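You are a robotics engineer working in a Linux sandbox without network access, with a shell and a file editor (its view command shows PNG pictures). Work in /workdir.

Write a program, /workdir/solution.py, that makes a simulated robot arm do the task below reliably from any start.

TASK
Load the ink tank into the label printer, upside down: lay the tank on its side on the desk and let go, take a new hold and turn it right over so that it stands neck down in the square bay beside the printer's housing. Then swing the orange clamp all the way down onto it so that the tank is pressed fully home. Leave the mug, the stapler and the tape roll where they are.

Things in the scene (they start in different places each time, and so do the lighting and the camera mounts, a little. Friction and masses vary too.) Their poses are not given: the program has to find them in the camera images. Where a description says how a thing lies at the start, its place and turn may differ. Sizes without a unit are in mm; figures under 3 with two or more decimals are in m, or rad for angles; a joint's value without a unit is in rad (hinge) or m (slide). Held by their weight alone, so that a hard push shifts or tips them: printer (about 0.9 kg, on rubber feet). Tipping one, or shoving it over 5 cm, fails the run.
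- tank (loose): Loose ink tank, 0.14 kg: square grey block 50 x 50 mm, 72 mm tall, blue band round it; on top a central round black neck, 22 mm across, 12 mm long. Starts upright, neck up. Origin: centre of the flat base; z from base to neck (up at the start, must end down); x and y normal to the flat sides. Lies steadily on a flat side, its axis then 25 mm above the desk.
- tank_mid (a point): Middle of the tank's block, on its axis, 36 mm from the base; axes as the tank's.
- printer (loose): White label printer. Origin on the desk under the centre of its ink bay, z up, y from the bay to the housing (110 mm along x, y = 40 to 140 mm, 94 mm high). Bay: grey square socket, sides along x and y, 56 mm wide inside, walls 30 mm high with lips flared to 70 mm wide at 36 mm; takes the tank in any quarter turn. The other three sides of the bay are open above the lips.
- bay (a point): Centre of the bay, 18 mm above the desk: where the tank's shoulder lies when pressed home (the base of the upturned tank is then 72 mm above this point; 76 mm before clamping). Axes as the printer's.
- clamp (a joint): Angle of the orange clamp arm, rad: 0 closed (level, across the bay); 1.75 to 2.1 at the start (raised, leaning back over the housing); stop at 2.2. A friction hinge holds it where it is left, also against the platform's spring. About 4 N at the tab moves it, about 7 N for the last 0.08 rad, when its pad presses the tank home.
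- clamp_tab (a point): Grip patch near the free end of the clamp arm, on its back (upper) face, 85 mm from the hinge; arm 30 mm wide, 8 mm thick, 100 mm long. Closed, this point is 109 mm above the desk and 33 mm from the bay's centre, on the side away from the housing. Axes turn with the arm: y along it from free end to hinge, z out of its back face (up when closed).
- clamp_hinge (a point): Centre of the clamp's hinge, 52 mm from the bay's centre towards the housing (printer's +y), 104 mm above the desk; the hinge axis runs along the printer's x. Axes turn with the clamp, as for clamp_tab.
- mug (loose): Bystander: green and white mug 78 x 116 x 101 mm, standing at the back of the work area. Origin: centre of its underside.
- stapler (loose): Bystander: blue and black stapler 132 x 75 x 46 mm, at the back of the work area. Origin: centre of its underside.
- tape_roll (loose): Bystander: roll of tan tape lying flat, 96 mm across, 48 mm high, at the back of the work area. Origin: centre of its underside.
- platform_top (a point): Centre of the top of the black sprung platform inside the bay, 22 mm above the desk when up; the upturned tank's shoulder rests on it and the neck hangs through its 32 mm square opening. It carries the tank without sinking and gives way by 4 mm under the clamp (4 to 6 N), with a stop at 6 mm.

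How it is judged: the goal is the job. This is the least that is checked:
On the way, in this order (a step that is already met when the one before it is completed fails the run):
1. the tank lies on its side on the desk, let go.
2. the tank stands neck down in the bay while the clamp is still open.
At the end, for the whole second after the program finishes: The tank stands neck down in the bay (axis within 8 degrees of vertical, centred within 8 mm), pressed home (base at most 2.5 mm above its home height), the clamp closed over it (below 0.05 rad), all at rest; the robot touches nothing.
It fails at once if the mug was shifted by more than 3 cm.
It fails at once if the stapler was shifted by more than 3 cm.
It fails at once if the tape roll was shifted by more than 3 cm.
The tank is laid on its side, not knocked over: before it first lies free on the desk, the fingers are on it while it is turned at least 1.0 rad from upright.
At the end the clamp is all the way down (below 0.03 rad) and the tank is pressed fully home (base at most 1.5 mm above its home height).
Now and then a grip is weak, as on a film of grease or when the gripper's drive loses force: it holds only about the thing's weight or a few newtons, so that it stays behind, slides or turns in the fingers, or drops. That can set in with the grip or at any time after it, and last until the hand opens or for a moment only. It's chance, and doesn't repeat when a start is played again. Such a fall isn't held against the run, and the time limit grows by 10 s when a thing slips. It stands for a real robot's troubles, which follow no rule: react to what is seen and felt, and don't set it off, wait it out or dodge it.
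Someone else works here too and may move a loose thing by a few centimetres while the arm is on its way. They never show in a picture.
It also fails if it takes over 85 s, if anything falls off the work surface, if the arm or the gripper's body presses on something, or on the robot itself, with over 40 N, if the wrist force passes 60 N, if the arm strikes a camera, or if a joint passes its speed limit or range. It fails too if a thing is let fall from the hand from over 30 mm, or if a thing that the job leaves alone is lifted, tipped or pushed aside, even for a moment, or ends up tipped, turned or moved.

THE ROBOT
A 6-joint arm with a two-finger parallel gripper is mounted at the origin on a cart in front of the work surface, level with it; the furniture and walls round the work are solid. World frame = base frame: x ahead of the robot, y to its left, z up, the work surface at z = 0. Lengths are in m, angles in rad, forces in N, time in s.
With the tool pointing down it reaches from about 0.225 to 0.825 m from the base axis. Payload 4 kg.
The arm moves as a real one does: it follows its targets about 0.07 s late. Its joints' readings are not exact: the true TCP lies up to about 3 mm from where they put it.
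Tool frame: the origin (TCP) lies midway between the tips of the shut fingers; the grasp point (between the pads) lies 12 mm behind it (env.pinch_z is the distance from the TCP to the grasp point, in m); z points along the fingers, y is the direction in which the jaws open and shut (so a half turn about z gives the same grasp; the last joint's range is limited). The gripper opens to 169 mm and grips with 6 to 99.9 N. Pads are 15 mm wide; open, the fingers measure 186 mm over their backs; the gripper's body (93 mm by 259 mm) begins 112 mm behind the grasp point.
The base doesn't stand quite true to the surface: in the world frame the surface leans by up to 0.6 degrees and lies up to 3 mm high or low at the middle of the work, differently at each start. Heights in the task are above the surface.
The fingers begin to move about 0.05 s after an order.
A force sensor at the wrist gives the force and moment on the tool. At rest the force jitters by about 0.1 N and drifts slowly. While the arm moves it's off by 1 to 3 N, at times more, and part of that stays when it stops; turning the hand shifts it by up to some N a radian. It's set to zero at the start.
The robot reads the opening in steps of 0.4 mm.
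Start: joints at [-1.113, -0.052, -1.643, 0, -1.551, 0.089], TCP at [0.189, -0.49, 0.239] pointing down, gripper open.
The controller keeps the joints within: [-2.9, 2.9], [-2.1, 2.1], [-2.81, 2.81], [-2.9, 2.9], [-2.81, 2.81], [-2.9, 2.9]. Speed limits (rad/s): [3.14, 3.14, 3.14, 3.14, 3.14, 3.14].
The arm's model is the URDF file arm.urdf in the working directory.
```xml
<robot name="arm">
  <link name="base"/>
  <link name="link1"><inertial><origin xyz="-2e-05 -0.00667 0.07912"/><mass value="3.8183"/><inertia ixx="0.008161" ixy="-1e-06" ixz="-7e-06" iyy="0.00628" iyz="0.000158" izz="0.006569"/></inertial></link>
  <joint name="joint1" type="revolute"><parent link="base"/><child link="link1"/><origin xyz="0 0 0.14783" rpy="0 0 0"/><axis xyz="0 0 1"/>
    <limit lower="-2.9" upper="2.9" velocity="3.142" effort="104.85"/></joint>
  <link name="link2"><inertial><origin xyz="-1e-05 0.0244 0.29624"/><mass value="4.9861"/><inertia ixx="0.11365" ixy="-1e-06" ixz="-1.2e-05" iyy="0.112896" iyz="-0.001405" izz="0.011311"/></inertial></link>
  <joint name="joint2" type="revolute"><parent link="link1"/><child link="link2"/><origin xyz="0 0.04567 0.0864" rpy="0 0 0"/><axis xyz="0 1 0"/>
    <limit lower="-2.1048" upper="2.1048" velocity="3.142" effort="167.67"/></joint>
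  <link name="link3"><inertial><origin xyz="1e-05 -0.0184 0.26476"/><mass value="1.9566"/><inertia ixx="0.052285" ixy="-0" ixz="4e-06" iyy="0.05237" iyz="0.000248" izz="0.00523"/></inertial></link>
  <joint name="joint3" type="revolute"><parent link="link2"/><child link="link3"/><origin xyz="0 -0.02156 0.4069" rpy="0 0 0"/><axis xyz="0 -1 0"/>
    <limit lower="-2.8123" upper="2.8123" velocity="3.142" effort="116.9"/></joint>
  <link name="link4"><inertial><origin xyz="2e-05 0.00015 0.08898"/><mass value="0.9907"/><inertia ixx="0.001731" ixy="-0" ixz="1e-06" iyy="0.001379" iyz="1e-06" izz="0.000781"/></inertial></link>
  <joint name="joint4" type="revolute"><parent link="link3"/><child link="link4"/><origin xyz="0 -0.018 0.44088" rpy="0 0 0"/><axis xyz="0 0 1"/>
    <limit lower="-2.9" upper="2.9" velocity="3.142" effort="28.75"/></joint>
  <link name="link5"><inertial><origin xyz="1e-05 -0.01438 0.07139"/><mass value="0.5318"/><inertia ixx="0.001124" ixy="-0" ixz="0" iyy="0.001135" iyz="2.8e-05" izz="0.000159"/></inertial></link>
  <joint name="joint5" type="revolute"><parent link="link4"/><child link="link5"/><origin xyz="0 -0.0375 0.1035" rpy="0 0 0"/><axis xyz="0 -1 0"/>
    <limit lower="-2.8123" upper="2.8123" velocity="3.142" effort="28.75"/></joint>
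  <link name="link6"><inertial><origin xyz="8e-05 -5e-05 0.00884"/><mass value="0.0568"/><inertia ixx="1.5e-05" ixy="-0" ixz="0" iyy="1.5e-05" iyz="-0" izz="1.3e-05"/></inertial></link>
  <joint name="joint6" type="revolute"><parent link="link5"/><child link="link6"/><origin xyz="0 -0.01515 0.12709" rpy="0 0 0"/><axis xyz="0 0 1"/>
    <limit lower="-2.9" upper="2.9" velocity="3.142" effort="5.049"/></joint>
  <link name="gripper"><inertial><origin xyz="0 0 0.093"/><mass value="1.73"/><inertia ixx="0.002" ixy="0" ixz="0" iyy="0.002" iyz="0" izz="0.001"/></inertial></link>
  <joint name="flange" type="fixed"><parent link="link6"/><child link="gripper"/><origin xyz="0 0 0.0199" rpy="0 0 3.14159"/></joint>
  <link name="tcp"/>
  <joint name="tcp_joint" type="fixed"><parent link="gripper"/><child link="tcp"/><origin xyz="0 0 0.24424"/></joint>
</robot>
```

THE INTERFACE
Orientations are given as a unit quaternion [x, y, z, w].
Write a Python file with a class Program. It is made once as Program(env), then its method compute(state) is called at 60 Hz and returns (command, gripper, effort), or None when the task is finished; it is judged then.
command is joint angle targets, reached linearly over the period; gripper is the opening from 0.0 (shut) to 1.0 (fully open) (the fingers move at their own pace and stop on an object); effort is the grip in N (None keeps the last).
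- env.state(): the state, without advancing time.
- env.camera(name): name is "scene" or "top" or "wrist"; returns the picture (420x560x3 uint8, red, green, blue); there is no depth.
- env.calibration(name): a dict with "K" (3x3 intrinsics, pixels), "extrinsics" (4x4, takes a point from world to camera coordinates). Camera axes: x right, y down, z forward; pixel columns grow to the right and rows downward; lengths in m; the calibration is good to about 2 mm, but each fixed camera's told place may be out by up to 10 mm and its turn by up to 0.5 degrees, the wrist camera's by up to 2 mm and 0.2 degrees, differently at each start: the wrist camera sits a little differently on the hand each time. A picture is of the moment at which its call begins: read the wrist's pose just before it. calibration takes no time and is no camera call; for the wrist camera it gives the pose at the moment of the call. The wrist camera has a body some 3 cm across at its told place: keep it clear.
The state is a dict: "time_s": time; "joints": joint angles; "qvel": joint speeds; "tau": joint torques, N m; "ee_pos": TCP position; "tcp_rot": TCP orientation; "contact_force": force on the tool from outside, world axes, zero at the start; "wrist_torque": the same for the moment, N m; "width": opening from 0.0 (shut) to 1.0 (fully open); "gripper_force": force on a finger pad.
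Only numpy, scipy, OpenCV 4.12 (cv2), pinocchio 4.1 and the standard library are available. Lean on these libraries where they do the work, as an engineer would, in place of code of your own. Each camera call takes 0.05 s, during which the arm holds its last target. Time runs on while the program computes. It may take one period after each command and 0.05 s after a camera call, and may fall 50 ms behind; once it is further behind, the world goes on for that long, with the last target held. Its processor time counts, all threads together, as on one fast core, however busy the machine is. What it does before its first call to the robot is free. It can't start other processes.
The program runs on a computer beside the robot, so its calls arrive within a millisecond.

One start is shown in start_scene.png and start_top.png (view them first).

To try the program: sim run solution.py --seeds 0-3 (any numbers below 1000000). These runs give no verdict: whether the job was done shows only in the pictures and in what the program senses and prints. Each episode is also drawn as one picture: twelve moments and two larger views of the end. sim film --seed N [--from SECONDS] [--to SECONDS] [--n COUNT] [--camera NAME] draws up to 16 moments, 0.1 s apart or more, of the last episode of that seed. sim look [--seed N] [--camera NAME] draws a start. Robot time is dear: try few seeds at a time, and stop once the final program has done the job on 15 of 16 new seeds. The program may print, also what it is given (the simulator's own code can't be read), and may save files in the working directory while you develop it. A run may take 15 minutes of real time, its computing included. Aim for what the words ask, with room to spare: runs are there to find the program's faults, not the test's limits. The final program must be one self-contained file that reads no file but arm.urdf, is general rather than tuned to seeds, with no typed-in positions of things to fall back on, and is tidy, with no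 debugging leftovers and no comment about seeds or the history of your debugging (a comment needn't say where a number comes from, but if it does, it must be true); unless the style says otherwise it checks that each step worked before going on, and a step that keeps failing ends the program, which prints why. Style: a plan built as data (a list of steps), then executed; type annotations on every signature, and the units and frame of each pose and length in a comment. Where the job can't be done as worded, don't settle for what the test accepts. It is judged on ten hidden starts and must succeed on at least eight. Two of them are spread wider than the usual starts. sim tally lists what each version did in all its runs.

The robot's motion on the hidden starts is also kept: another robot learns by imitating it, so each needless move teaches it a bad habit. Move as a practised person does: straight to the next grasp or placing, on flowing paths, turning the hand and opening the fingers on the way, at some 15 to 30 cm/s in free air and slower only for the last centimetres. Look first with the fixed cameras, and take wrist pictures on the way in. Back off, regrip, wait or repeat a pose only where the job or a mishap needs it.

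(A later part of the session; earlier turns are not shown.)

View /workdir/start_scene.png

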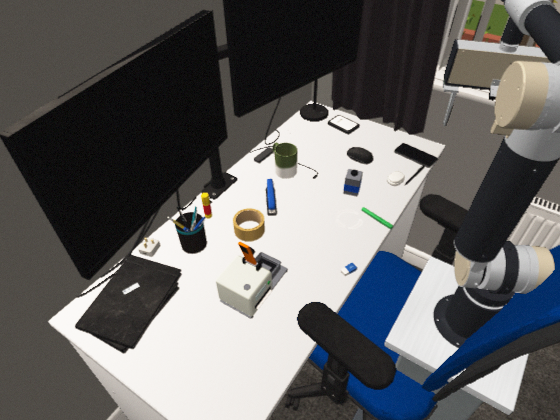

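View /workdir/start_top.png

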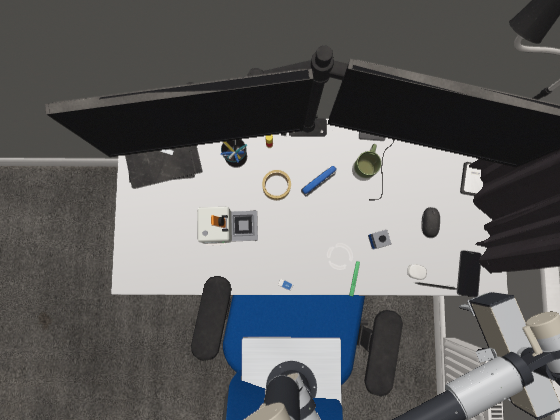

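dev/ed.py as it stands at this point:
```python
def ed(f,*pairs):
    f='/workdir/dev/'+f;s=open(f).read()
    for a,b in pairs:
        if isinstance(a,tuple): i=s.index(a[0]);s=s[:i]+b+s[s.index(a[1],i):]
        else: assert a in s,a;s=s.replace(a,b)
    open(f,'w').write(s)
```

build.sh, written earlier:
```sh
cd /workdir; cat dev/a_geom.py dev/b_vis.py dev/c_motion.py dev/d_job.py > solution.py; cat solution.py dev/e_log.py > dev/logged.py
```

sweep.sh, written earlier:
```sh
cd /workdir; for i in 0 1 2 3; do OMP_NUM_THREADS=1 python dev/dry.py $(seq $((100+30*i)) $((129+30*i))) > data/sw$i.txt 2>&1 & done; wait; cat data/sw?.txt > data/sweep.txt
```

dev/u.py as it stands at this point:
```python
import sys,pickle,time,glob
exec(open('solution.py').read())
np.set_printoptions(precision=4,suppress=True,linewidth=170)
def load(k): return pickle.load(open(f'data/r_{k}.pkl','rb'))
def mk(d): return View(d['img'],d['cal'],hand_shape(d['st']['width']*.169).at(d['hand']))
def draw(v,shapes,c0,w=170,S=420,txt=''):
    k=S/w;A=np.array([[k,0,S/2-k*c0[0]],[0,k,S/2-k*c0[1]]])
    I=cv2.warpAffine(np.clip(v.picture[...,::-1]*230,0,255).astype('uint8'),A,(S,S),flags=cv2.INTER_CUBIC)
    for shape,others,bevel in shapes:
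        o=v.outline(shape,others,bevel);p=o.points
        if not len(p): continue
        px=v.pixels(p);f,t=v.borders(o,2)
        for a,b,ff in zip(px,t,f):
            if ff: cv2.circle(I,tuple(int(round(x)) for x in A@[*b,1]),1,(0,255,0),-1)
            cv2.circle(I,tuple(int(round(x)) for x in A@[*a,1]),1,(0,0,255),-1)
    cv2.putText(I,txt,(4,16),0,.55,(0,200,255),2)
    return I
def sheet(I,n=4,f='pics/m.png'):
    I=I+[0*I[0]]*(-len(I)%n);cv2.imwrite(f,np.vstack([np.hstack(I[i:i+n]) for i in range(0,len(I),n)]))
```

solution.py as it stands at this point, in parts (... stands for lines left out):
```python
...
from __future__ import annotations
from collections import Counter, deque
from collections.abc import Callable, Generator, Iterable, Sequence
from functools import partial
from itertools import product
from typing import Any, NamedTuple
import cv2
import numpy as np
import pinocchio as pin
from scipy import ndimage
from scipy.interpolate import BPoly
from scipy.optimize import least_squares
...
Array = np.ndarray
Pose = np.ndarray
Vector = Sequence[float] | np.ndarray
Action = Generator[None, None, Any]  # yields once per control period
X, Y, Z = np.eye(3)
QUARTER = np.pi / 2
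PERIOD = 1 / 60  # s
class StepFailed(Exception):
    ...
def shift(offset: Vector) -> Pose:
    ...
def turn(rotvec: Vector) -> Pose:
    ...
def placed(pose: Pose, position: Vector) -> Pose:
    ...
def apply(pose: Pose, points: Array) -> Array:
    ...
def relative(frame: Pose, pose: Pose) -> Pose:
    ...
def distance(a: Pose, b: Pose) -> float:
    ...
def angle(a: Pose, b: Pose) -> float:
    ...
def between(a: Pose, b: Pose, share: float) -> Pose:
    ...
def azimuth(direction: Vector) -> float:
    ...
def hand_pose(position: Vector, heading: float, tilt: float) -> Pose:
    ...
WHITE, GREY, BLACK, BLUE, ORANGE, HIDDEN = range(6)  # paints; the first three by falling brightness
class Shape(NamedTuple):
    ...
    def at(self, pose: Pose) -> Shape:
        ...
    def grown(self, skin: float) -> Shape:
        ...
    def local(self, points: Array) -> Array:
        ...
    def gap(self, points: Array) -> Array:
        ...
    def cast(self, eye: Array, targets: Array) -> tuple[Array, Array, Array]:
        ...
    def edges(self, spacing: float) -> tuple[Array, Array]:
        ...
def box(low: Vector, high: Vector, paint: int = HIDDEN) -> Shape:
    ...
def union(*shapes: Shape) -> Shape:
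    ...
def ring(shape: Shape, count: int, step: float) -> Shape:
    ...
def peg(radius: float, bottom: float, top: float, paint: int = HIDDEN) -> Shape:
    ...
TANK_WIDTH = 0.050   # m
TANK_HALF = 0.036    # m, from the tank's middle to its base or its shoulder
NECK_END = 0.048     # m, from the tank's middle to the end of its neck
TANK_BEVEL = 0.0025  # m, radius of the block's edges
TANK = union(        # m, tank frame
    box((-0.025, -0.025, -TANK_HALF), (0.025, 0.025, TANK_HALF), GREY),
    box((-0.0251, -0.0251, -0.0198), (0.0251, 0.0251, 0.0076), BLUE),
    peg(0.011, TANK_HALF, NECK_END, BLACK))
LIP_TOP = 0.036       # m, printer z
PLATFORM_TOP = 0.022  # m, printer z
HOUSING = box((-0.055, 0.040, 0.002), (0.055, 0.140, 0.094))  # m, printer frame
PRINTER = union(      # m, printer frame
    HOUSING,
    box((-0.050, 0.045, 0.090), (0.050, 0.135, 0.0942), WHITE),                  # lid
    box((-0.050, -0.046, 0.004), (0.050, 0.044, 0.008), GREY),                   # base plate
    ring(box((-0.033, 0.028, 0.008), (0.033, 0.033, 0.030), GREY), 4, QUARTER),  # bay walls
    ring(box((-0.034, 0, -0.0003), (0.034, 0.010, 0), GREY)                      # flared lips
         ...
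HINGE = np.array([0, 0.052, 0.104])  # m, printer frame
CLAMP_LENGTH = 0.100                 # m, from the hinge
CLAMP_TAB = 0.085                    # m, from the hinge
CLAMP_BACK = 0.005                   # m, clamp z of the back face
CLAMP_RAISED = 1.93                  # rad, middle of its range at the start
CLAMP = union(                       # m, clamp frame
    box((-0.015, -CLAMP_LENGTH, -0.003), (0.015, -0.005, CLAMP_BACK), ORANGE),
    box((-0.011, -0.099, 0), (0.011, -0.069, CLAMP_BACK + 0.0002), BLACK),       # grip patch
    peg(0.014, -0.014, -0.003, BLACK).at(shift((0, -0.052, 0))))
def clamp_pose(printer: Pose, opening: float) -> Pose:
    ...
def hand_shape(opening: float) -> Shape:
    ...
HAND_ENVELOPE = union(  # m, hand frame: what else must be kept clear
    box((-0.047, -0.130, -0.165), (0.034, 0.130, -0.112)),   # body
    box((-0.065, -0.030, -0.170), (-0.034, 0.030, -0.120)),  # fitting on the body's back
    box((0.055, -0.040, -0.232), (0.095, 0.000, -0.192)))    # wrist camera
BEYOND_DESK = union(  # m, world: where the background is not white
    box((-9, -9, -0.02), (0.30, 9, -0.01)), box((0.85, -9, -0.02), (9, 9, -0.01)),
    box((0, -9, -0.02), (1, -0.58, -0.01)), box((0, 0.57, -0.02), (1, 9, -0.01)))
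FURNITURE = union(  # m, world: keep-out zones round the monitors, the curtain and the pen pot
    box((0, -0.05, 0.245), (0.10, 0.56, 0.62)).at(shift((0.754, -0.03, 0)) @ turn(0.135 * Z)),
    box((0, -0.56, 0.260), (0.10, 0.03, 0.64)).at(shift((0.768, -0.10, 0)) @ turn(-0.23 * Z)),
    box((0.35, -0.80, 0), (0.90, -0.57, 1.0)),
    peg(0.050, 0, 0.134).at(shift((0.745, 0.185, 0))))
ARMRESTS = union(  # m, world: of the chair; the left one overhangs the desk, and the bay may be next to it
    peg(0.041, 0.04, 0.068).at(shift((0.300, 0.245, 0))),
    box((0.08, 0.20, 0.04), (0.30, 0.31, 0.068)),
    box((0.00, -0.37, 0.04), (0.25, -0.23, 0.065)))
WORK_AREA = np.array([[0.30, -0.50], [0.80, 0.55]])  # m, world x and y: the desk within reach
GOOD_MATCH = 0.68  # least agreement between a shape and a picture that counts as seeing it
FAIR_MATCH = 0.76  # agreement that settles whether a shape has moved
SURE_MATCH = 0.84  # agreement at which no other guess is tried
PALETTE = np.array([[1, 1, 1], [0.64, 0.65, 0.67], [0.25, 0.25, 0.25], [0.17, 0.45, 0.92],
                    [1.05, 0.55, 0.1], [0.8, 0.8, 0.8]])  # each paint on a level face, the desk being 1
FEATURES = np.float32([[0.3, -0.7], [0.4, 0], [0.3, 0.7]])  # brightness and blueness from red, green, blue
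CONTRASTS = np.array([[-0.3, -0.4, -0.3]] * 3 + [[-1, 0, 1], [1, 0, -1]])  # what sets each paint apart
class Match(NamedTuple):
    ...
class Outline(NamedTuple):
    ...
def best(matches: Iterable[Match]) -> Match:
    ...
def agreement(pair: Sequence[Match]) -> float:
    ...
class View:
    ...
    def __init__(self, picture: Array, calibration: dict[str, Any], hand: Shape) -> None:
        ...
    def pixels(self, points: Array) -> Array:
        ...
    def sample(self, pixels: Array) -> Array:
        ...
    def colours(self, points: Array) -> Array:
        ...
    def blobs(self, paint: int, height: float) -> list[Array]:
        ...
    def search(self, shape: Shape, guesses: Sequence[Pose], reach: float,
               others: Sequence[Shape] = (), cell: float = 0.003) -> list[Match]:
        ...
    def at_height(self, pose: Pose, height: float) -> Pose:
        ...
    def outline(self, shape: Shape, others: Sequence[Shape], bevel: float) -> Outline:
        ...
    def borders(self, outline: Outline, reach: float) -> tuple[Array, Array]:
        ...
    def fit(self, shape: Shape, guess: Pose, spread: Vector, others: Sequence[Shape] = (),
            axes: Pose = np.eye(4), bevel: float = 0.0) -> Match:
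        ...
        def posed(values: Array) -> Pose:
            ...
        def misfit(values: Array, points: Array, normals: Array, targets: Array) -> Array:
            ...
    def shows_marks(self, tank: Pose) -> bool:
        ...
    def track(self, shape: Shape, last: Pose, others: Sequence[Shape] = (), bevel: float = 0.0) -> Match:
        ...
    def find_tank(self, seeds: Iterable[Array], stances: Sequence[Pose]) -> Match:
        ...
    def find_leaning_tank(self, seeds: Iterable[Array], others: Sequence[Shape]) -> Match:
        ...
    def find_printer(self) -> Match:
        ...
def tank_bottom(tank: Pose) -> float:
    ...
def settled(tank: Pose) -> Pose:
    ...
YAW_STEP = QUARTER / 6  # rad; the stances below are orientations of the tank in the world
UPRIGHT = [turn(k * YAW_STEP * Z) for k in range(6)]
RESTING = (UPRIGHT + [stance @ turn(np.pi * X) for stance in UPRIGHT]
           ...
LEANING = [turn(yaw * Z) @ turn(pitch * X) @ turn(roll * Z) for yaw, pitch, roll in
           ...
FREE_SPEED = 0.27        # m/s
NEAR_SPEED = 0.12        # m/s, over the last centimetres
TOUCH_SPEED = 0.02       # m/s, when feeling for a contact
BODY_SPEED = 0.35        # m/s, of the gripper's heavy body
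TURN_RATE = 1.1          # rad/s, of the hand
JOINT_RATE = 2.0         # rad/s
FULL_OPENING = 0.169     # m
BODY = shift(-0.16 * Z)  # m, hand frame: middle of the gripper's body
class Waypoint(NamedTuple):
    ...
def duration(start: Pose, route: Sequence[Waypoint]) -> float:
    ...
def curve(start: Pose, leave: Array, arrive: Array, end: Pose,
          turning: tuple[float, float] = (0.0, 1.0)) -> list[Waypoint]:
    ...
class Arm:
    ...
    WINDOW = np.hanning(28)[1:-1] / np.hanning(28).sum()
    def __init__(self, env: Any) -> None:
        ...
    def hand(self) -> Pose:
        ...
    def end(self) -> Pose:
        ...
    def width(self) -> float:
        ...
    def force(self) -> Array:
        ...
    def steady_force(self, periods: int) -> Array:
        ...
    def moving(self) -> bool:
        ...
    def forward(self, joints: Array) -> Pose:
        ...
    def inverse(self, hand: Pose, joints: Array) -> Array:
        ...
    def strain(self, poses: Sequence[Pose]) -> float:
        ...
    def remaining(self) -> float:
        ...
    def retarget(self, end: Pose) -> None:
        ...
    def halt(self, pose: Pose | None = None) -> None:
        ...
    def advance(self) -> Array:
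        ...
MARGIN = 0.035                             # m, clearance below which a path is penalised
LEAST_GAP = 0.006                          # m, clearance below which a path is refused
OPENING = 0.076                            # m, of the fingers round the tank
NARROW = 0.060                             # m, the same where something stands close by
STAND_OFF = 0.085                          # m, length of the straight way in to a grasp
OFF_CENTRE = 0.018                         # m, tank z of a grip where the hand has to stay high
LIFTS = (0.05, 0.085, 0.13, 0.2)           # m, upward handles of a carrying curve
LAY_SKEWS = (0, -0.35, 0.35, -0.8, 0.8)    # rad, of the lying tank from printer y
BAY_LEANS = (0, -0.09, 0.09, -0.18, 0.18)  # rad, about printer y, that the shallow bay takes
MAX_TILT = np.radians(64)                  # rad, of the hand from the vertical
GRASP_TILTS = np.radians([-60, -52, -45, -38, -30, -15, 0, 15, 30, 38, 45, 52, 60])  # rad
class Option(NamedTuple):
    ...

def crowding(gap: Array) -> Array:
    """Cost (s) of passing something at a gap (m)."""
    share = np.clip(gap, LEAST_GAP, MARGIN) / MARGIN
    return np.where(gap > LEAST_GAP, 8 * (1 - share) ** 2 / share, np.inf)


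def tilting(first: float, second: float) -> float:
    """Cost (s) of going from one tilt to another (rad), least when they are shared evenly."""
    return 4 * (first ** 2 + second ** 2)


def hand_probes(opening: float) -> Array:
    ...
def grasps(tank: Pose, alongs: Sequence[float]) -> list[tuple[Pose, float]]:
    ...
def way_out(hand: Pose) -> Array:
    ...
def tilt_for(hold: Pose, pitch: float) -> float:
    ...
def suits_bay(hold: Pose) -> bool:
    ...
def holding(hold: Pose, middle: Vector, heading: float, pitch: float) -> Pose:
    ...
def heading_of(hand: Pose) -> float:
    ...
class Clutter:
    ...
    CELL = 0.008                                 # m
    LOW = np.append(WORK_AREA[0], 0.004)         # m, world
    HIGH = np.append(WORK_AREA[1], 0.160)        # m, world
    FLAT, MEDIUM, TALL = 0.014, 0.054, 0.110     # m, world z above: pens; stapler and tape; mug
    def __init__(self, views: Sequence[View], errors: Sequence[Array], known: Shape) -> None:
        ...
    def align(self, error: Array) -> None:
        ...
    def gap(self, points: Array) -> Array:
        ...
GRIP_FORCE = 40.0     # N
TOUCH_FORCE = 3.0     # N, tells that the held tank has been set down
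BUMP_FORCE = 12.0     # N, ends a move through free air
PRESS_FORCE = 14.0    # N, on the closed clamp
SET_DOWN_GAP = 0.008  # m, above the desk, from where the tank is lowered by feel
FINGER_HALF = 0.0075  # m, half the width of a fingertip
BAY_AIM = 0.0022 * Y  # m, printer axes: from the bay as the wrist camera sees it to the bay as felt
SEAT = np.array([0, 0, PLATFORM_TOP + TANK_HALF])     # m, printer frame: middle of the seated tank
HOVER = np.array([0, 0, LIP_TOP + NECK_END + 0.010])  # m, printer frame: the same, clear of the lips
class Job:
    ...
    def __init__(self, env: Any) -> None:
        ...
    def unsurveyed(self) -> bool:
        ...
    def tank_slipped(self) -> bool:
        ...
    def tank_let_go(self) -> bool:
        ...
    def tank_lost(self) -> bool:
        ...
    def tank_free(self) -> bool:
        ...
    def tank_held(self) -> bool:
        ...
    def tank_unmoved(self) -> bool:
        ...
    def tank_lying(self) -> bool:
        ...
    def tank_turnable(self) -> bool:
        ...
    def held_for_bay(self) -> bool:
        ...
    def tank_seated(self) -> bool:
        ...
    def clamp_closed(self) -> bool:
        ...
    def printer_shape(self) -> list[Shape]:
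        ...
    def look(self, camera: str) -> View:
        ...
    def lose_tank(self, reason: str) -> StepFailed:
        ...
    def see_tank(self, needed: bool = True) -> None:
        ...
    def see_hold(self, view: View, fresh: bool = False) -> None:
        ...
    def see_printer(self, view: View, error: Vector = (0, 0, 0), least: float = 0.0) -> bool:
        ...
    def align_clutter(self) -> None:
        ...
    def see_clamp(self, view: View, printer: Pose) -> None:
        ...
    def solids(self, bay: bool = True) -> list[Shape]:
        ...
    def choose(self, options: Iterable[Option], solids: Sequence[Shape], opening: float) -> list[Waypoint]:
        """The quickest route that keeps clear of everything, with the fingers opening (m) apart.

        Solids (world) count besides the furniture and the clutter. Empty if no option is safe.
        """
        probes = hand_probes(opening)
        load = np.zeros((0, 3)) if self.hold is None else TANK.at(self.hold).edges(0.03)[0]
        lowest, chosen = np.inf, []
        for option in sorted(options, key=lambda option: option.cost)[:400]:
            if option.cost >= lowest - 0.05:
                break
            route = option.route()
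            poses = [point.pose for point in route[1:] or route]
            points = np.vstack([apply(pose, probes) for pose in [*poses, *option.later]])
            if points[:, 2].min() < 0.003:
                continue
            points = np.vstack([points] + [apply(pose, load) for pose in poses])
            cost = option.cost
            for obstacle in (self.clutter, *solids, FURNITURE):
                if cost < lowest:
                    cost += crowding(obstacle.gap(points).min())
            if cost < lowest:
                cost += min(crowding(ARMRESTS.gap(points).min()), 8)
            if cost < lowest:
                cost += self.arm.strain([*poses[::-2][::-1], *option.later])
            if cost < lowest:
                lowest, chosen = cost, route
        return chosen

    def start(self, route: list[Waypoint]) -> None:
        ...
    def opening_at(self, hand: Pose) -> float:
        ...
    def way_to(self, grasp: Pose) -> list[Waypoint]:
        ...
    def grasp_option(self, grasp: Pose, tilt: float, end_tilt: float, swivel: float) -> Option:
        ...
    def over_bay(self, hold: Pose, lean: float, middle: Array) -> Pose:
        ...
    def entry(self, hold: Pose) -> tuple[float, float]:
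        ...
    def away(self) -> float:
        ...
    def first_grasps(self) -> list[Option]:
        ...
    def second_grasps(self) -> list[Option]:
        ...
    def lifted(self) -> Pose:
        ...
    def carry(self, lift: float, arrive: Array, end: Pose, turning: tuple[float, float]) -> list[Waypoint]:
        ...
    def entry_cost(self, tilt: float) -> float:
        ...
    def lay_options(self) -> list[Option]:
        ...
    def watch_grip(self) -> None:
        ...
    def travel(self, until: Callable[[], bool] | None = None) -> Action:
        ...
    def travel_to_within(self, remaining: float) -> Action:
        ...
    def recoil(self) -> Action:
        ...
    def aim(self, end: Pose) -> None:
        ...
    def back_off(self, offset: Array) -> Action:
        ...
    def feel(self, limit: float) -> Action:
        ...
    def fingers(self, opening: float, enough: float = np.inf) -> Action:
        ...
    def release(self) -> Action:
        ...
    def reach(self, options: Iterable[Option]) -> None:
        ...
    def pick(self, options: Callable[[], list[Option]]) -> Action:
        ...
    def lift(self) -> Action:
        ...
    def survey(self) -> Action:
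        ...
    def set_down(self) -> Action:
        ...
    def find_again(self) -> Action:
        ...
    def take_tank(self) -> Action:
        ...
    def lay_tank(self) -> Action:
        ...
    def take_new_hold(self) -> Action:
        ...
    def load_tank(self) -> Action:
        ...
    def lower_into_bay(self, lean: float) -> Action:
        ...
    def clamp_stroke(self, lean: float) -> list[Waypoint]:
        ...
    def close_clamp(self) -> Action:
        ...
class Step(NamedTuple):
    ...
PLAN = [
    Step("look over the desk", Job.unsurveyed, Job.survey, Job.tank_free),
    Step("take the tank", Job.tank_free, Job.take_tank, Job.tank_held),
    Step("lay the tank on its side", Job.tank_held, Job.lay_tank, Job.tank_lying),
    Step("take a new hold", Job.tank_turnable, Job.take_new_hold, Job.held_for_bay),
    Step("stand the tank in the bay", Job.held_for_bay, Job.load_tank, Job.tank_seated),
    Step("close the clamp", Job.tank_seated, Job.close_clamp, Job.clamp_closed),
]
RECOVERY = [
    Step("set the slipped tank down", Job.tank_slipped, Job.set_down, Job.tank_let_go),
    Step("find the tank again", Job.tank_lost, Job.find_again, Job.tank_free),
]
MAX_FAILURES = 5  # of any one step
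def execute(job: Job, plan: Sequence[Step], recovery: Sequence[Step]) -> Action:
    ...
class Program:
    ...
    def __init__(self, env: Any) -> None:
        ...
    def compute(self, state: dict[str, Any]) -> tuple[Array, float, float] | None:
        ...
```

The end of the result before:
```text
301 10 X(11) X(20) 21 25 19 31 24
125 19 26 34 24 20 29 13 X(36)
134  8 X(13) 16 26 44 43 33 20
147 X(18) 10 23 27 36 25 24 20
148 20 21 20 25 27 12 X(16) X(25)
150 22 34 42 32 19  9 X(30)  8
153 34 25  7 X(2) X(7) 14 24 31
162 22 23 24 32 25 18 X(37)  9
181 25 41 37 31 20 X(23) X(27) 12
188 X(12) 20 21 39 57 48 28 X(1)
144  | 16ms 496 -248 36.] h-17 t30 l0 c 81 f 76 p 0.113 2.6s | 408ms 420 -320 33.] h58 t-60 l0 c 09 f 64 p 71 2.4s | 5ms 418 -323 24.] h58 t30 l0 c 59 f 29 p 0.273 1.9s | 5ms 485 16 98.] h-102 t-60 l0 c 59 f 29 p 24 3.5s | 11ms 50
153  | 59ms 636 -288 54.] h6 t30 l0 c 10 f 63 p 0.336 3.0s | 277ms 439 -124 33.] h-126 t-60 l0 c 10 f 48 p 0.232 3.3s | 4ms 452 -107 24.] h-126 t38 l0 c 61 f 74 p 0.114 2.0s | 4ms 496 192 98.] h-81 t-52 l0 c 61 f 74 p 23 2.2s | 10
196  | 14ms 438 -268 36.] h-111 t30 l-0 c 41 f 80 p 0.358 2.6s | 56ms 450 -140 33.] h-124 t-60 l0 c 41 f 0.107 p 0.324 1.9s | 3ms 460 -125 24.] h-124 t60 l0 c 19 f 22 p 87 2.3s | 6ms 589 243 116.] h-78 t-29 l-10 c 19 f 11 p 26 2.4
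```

```bash
cd /workdir; sim run dev/logged.py --seeds 301; sed -n 7,20p $(ls -t data/r_*.txt | head -1); sim tally | tail -3
```

```text
seed 301: ran (19.4 s, 1.03 s of it while the program computed)
  peaks (forces smoothed over 0.04 s; joint_speed as a share of its limit): {'wrist_N': 17.67, 'joint_speed': 0.57}; upsets: ['tank was moved 23 mm at 2.2 s']
  printed:
     18.10 The tank is loaded and the clamp is closed.
    data/r_73693 halts ['7.07', '13.12', '17.35'] weak grip None
seed 301 drawn, picture: /workdir/pics/film_37_301.png
1 run
  0.68 see_clamp 79ms [0.88] 2.047
  0.81 choose 24ms [ 613. -357.   36.] head -35 tilt 30 lean -0 gaps clutter 0.023 furn 0.061 prn 0.415
  2.59 track 20ms tank 0.85 [ 631.6 -340.7   32.2] rpy[ 0. -0. 55.] d=[18.8 15.9 -3.8]
  2.64 track 12ms tank 0.87 [ 630.7 -337.6   36. ] rpy[ 0. -0. 53.] d=[ 0.5 -3.9 -0. ]
  2.70 choose 52ms [ 632. -341.   50.] head -35 tilt 30 lean -0 gaps clutter 0.006 furn 0.080 prn 0.412
  3.32 track 16ms tank 0.92 [ 632.9 -340.6   30.9] rpy[ 0.  -0.  54.6] d=[ 1.3  0.  -1.4]
  4.23 see_hold 12ms [0.9] [-8.7  0.2 16.3] g=150.0 F=39.9
  4.47 choose 220ms [ 394. -128.   28.] head -78 tilt -60 lean 0 gaps clutter 0.005 furn 0.041 prn 0.281
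  4.80 see_hold 12ms [0.89] [-8.7  0.2 16.3] g=150.0 F=39.9
  6.67 see_hold 67ms [0.82, 0.84, 0.84] [-8.7  0.2 16.3] g=150.0 F=39.9
  7.07 halt 0ms [ 394.4 -128.5   25.7] rpy[179.8  59.9 -78.2] F=[-0.3 -0.5  4.1]
  7.27 track 20ms tank 0.87 [ 390.3 -109.9   24.5] rpy[90.   0.  12.2] d=[-0.1  0.6 -0.4]
  7.32 track 16ms tank 0.97 [ 392.1 -109.4   24.5] rpy[90.   0.  11.6] d=[ 3.1 -6.4 -0. ]
  7.32 track 42ms printer 0.92 [423.2 230.9  -5.9] rpy[ 0.  -0.  11.8] d=[6.1 5.1 0. ]
version 17, solution.py: 4 runs, on seeds 300-303; peak wrist force 17 N, highest fall 0 mm, largest shift of a thing to be left alone 0 mm
version 18, dev/logged.py: 1 runs, on seeds 301; peak wrist force 18 N, highest fall 0 mm, largest shift of a thing to be left alone 0 mm
The program as it stands hasn't run.
```

```bash
cd /workdir/dev; python - <<'E'
from ed import ed
ed('d_job.py',
(("        load = np.zeros((0, 3))","            if cost < lowest:\n                cost += self.arm.strain"),'''        loaded = probes if self.hold is None else np.vstack([probes, TANK.at(self.hold).edges(0.03)[0]])
        lowest, chosen = np.inf, []
        for option in sorted(options, key=lambda option: option.cost)[:400]:
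            if option.cost >= lowest - 0.05:
                break
            route = option.route()
            poses = [point.pose for point in route[1:] or route]
            points = np.array([apply(pose, loaded) for pose in [*poses, *option.later]])  # m, world
            if points[:, :len(probes), 2].min() < 0.003:
                continue
            cost = option.cost
            for obstacle in (self.clutter, *solids, FURNITURE):
                if cost < lowest:
                    cost += passing(obstacle, points)
            if cost < lowest:
                cost += min(passing(ARMRESTS, points), 8)  # the job may lead right past them
'''))
ed('c_motion.py',("def tilting(",'''def passing(obstacle: Shape | Clutter, points: Array) -> float:
    """Cost (s) of a path past an obstacle (world), given points (m, world) for each pose on it."""
    costs = crowding(obstacle.gap(points.reshape(-1, 3)).reshape(len(points), -1).min(1))
    return float(0.7 * costs.max() + 0.3 * costs.sum())


def tilting('''))
E
sh build.sh; cd ..; sh dev/sweep.sh; grep -E "FAILED|Error|[cfp] (0[0-9]|1[0-4]|-)|33.\] h[0-9]" data/sweep.txt | cut -c1-4,45-270;  awk -F'|' '{split($3,a," ");print a[4]}' data/sweep.txt | sort | uniq -c; sim run solution.py --seeds 310-313
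```

```text
129  | 9ms 632 -236 36.] h26 t38 l0 c 43 f 70 p 0.164 3.0s | 385ms 450 -290 33.] h55 t-52 l0 c 36 f 45 p 98 2.1s | 6ms 440 -305 24.] h55 t38 l0 c 41 f 32 p 0.246 1.9s | 5ms 478 29 112.] h-79 t-52 l0 c 41 f 32 p 29 3.3s | 10ms 455 
144  | 15ms 496 -248 36.] h-17 t30 l0 c 81 f 76 p 0.113 2.6s | 363ms 420 -320 33.] h58 t-60 l0 c 09 f 64 p 71 2.4s | 5ms 418 -323 24.] h58 t30 l0 c 59 f 29 p 0.273 1.9s | 5ms 485 16 98.] h-102 t-60 l0 c 59 f 29 p 24 3.5s | 10ms 50
153  | 60ms 636 -288 54.] h6 t30 l0 c 10 f 63 p 0.336 3.0s | 281ms 439 -124 33.] h-126 t-60 l0 c 10 f 48 p 0.232 3.3s | 4ms 452 -107 24.] h-126 t38 l0 c 61 f 74 p 0.114 2.0s | 5ms 496 192 98.] h-81 t-52 l0 c 61 f 74 p 23 2.2s | 11
166  | 30ms 586 -312 54.] h-16 t30 l0 c 55 f 65 p 0.194 2.8s | 372ms 399 -274 33.] h62 t-60 l0 c 34 f 64 p 58 2.5s | 5ms 388 -294 24.] h62 t30 l0 c 54 f 54 p 0.278 1.9s | 4ms 474 49 98.] h-98 t-60 l0 c 52 f 54 p 24 3.5s | 9ms 492 
196  | 13ms 438 -268 36.] h-111 t30 l-0 c 41 f 80 p 0.358 2.6s | 51ms 450 -140 33.] h-124 t-60 l0 c 41 f 0.107 p 0.324 1.9s | 3ms 460 -125 24.] h-124 t60 l0 c 19 f 22 p 87 2.3s | 5ms 589 243 116.] h-78 t-29 l-10 c 19 f 11 p 26 2.4
    120 33.]
seed 310: ran (18.87 s, 0.78 s of it while the program computed)
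  peaks (forces smoothed over 0.04 s; joint_speed as a share of its limit): {'wrist_N': 16.49, 'joint_speed': 0.54}
  printed:
    The tank is loaded and the clamp is closed.
seed 311: ran (18.5 s, 0.65 s of it while the program computed)
  peaks (forces smoothed over 0.04 s; joint_speed as a share of its limit): {'wrist_N': 16.1, 'joint_speed': 0.54}
  printed:
    The tank is loaded and the clamp is closed.
seed 312: ran (18.81 s, 0.68 s of it while the program computed)
  peaks (forces smoothed over 0.04 s; joint_speed as a share of its limit): {'wrist_N': 17.32, 'joint_speed': 0.46}; upsets: ['tank was moved 31 mm at 2.0 s']
  printed:
    The tank is loaded and the clamp is closed.
seed 313: ran (18.65 s, 0.73 s of it while the program computed)
  peaks (forces smoothed over 0.04 s; joint_speed as a share of its limit): {'wrist_N': 17.16, 'joint_speed': 0.53}; upsets: ['tank was moved 16 mm at 1.8 s']
  printed:
    The tank is loaded and the clamp is closed.
seed 310 drawn, picture: /workdir/pics/film_41_310.png
seed 311 drawn, picture: /workdir/pics/film_41_311.png
seed 312 drawn, picture: /workdir/pics/film_41_312.png
seed 313 drawn, picture: /workdir/pics/film_41_313.png
4 run
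```

```bash
cd /workdir; sim run solution.py --seeds 314-319 | grep -v drawn; sim tally | tail -2
```

```text
seed 314: ran (18.37 s, 0.69 s of it while the program computed)
  peaks (forces smoothed over 0.04 s; joint_speed as a share of its limit): {'wrist_N': 17.66, 'joint_speed': 0.5}; upsets: ['tank was moved 18 mm at 2.2 s']
  printed:
    The tank is loaded and the clamp is closed.
seed 315: ran (19.67 s, 0.77 s of it while the program computed)
  peaks (forces smoothed over 0.04 s; joint_speed as a share of its limit): {'wrist_N': 16.35, 'joint_speed': 0.49}
  printed:
    The tank is loaded and the clamp is closed.
seed 316: ran (19.05 s, 0.75 s of it while the program computed)
  peaks (forces smoothed over 0.04 s; joint_speed as a share of its limit): {'wrist_N': 16.53, 'joint_speed': 0.52}; upsets: ['tank was moved 19 mm at 2.5 s']
  printed:
    The tank is loaded and the clamp is closed.
seed 317: ran (18.32 s, 0.69 s of it while the program computed)
  peaks (forces smoothed over 0.04 s; joint_speed as a share of its limit): {'wrist_N': 16.06, 'joint_speed': 0.53}; upsets: ['tank was moved 32 mm at 2.0 s']
  printed:
    The tank is loaded and the clamp is closed.
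seed 318: ran (18.44 s, 0.66 s of it while the program computed)
  peaks (forces smoothed over 0.04 s; joint_speed as a share of its limit): {'wrist_N': 16.27, 'joint_speed': 0.49}
  printed:
    The tank is loaded and the clamp is closed.
seed 319: ran (18.52 s, 0.57 s of it while the program computed)
  peaks (forces smoothed over 0.04 s; joint_speed as a share of its limit): {'wrist_N': 16.29, 'joint_speed': 0.53}; upsets: ['tank was moved 15 mm at 1.7 s']
  printed:
    The tank is loaded and the clamp is closed.
6 run
version 18, dev/logged.py: 1 runs, on seeds 301; peak wrist force 18 N, highest fall 0 mm, largest shift of a thing to be left alone 0 mm
version 19, solution.py as it stands: 10 runs, on seeds 310-319; peak wrist force 18 N, highest fall 0 mm, largest shift of a thing to be left alone 0 mm
```

```bash
cd /workdir; sim run solution.py --seeds 320-325 | grep -v drawn; sim tally | tail -1; python - <<E
import cv2,glob,numpy as np
I=[]
for k in range(310,326):
    a=cv2.imread(sorted(glob.glob(f'pics/film_*_{k}.png'))[-1])
    s=cv2.resize(a[520:665,960:1130],(264,225),interpolation=cv2.INTER_CUBIC);w=a[790:1015,250:420]
    J=np.hstack([s,w]);cv2.putText(J,str(k),(4,16),0,.6,(0,0,255),2);I.append(J)
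cv2.imwrite('pics/m.png',np.vstack([np.hstack(I[i:i+4]) for i in range(0,16,4)]))
E
```

View /workdir/pics/m.png

```text
seed 320: ran (18.95 s, 0.78 s of it while the program computed)
  peaks (forces smoothed over 0.04 s; joint_speed as a share of its limit): {'wrist_N': 16.95, 'joint_speed': 0.53}
  printed:
    The tank is loaded and the clamp is closed.
seed 321: ran (19.5 s, 0.72 s of it while the program computed)
  peaks (forces smoothed over 0.04 s; joint_speed as a share of its limit): {'wrist_N': 18.01, 'joint_speed': 0.55}
  printed:
    The tank is loaded and the clamp is closed.
seed 322: ran (18.53 s, 0.87 s of it while the program computed)
  peaks (forces smoothed over 0.04 s; joint_speed as a share of its limit): {'wrist_N': 15.94, 'joint_speed': 0.5}
  printed:
    The tank is loaded and the clamp is closed.
seed 323: ran (19.24 s, 0.72 s of it while the program computed)
  peaks (forces smoothed over 0.04 s; joint_speed as a share of its limit): {'wrist_N': 16.38, 'joint_speed': 0.45}
  printed:
    The tank is loaded and the clamp is closed.
seed 324: ran (18.65 s, 0.6 s of it while the program computed)
  peaks (forces smoothed over 0.04 s; joint_speed as a share of its limit): {'wrist_N': 17.69, 'joint_speed': 0.46}
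  printed:
    The tank is loaded and the clamp is closed.
seed 325: ran (18.74 s, 0.69 s of it while the program computed)
  peaks (forces smoothed over 0.04 s; joint_speed as a share of its limit): {'wrist_N': 17.41, 'joint_speed': 0.53}; upsets: ['tank was moved 24 mm at 2.6 s']
  printed:
    The tank is loaded and the clamp is closed.
6 run
version 19, solution.py as it stands: 16 runs, on seeds 310-325; peak wrist force 18 N, highest fall 0 mm, largest shift of a thing to be left alone 0 mm
```

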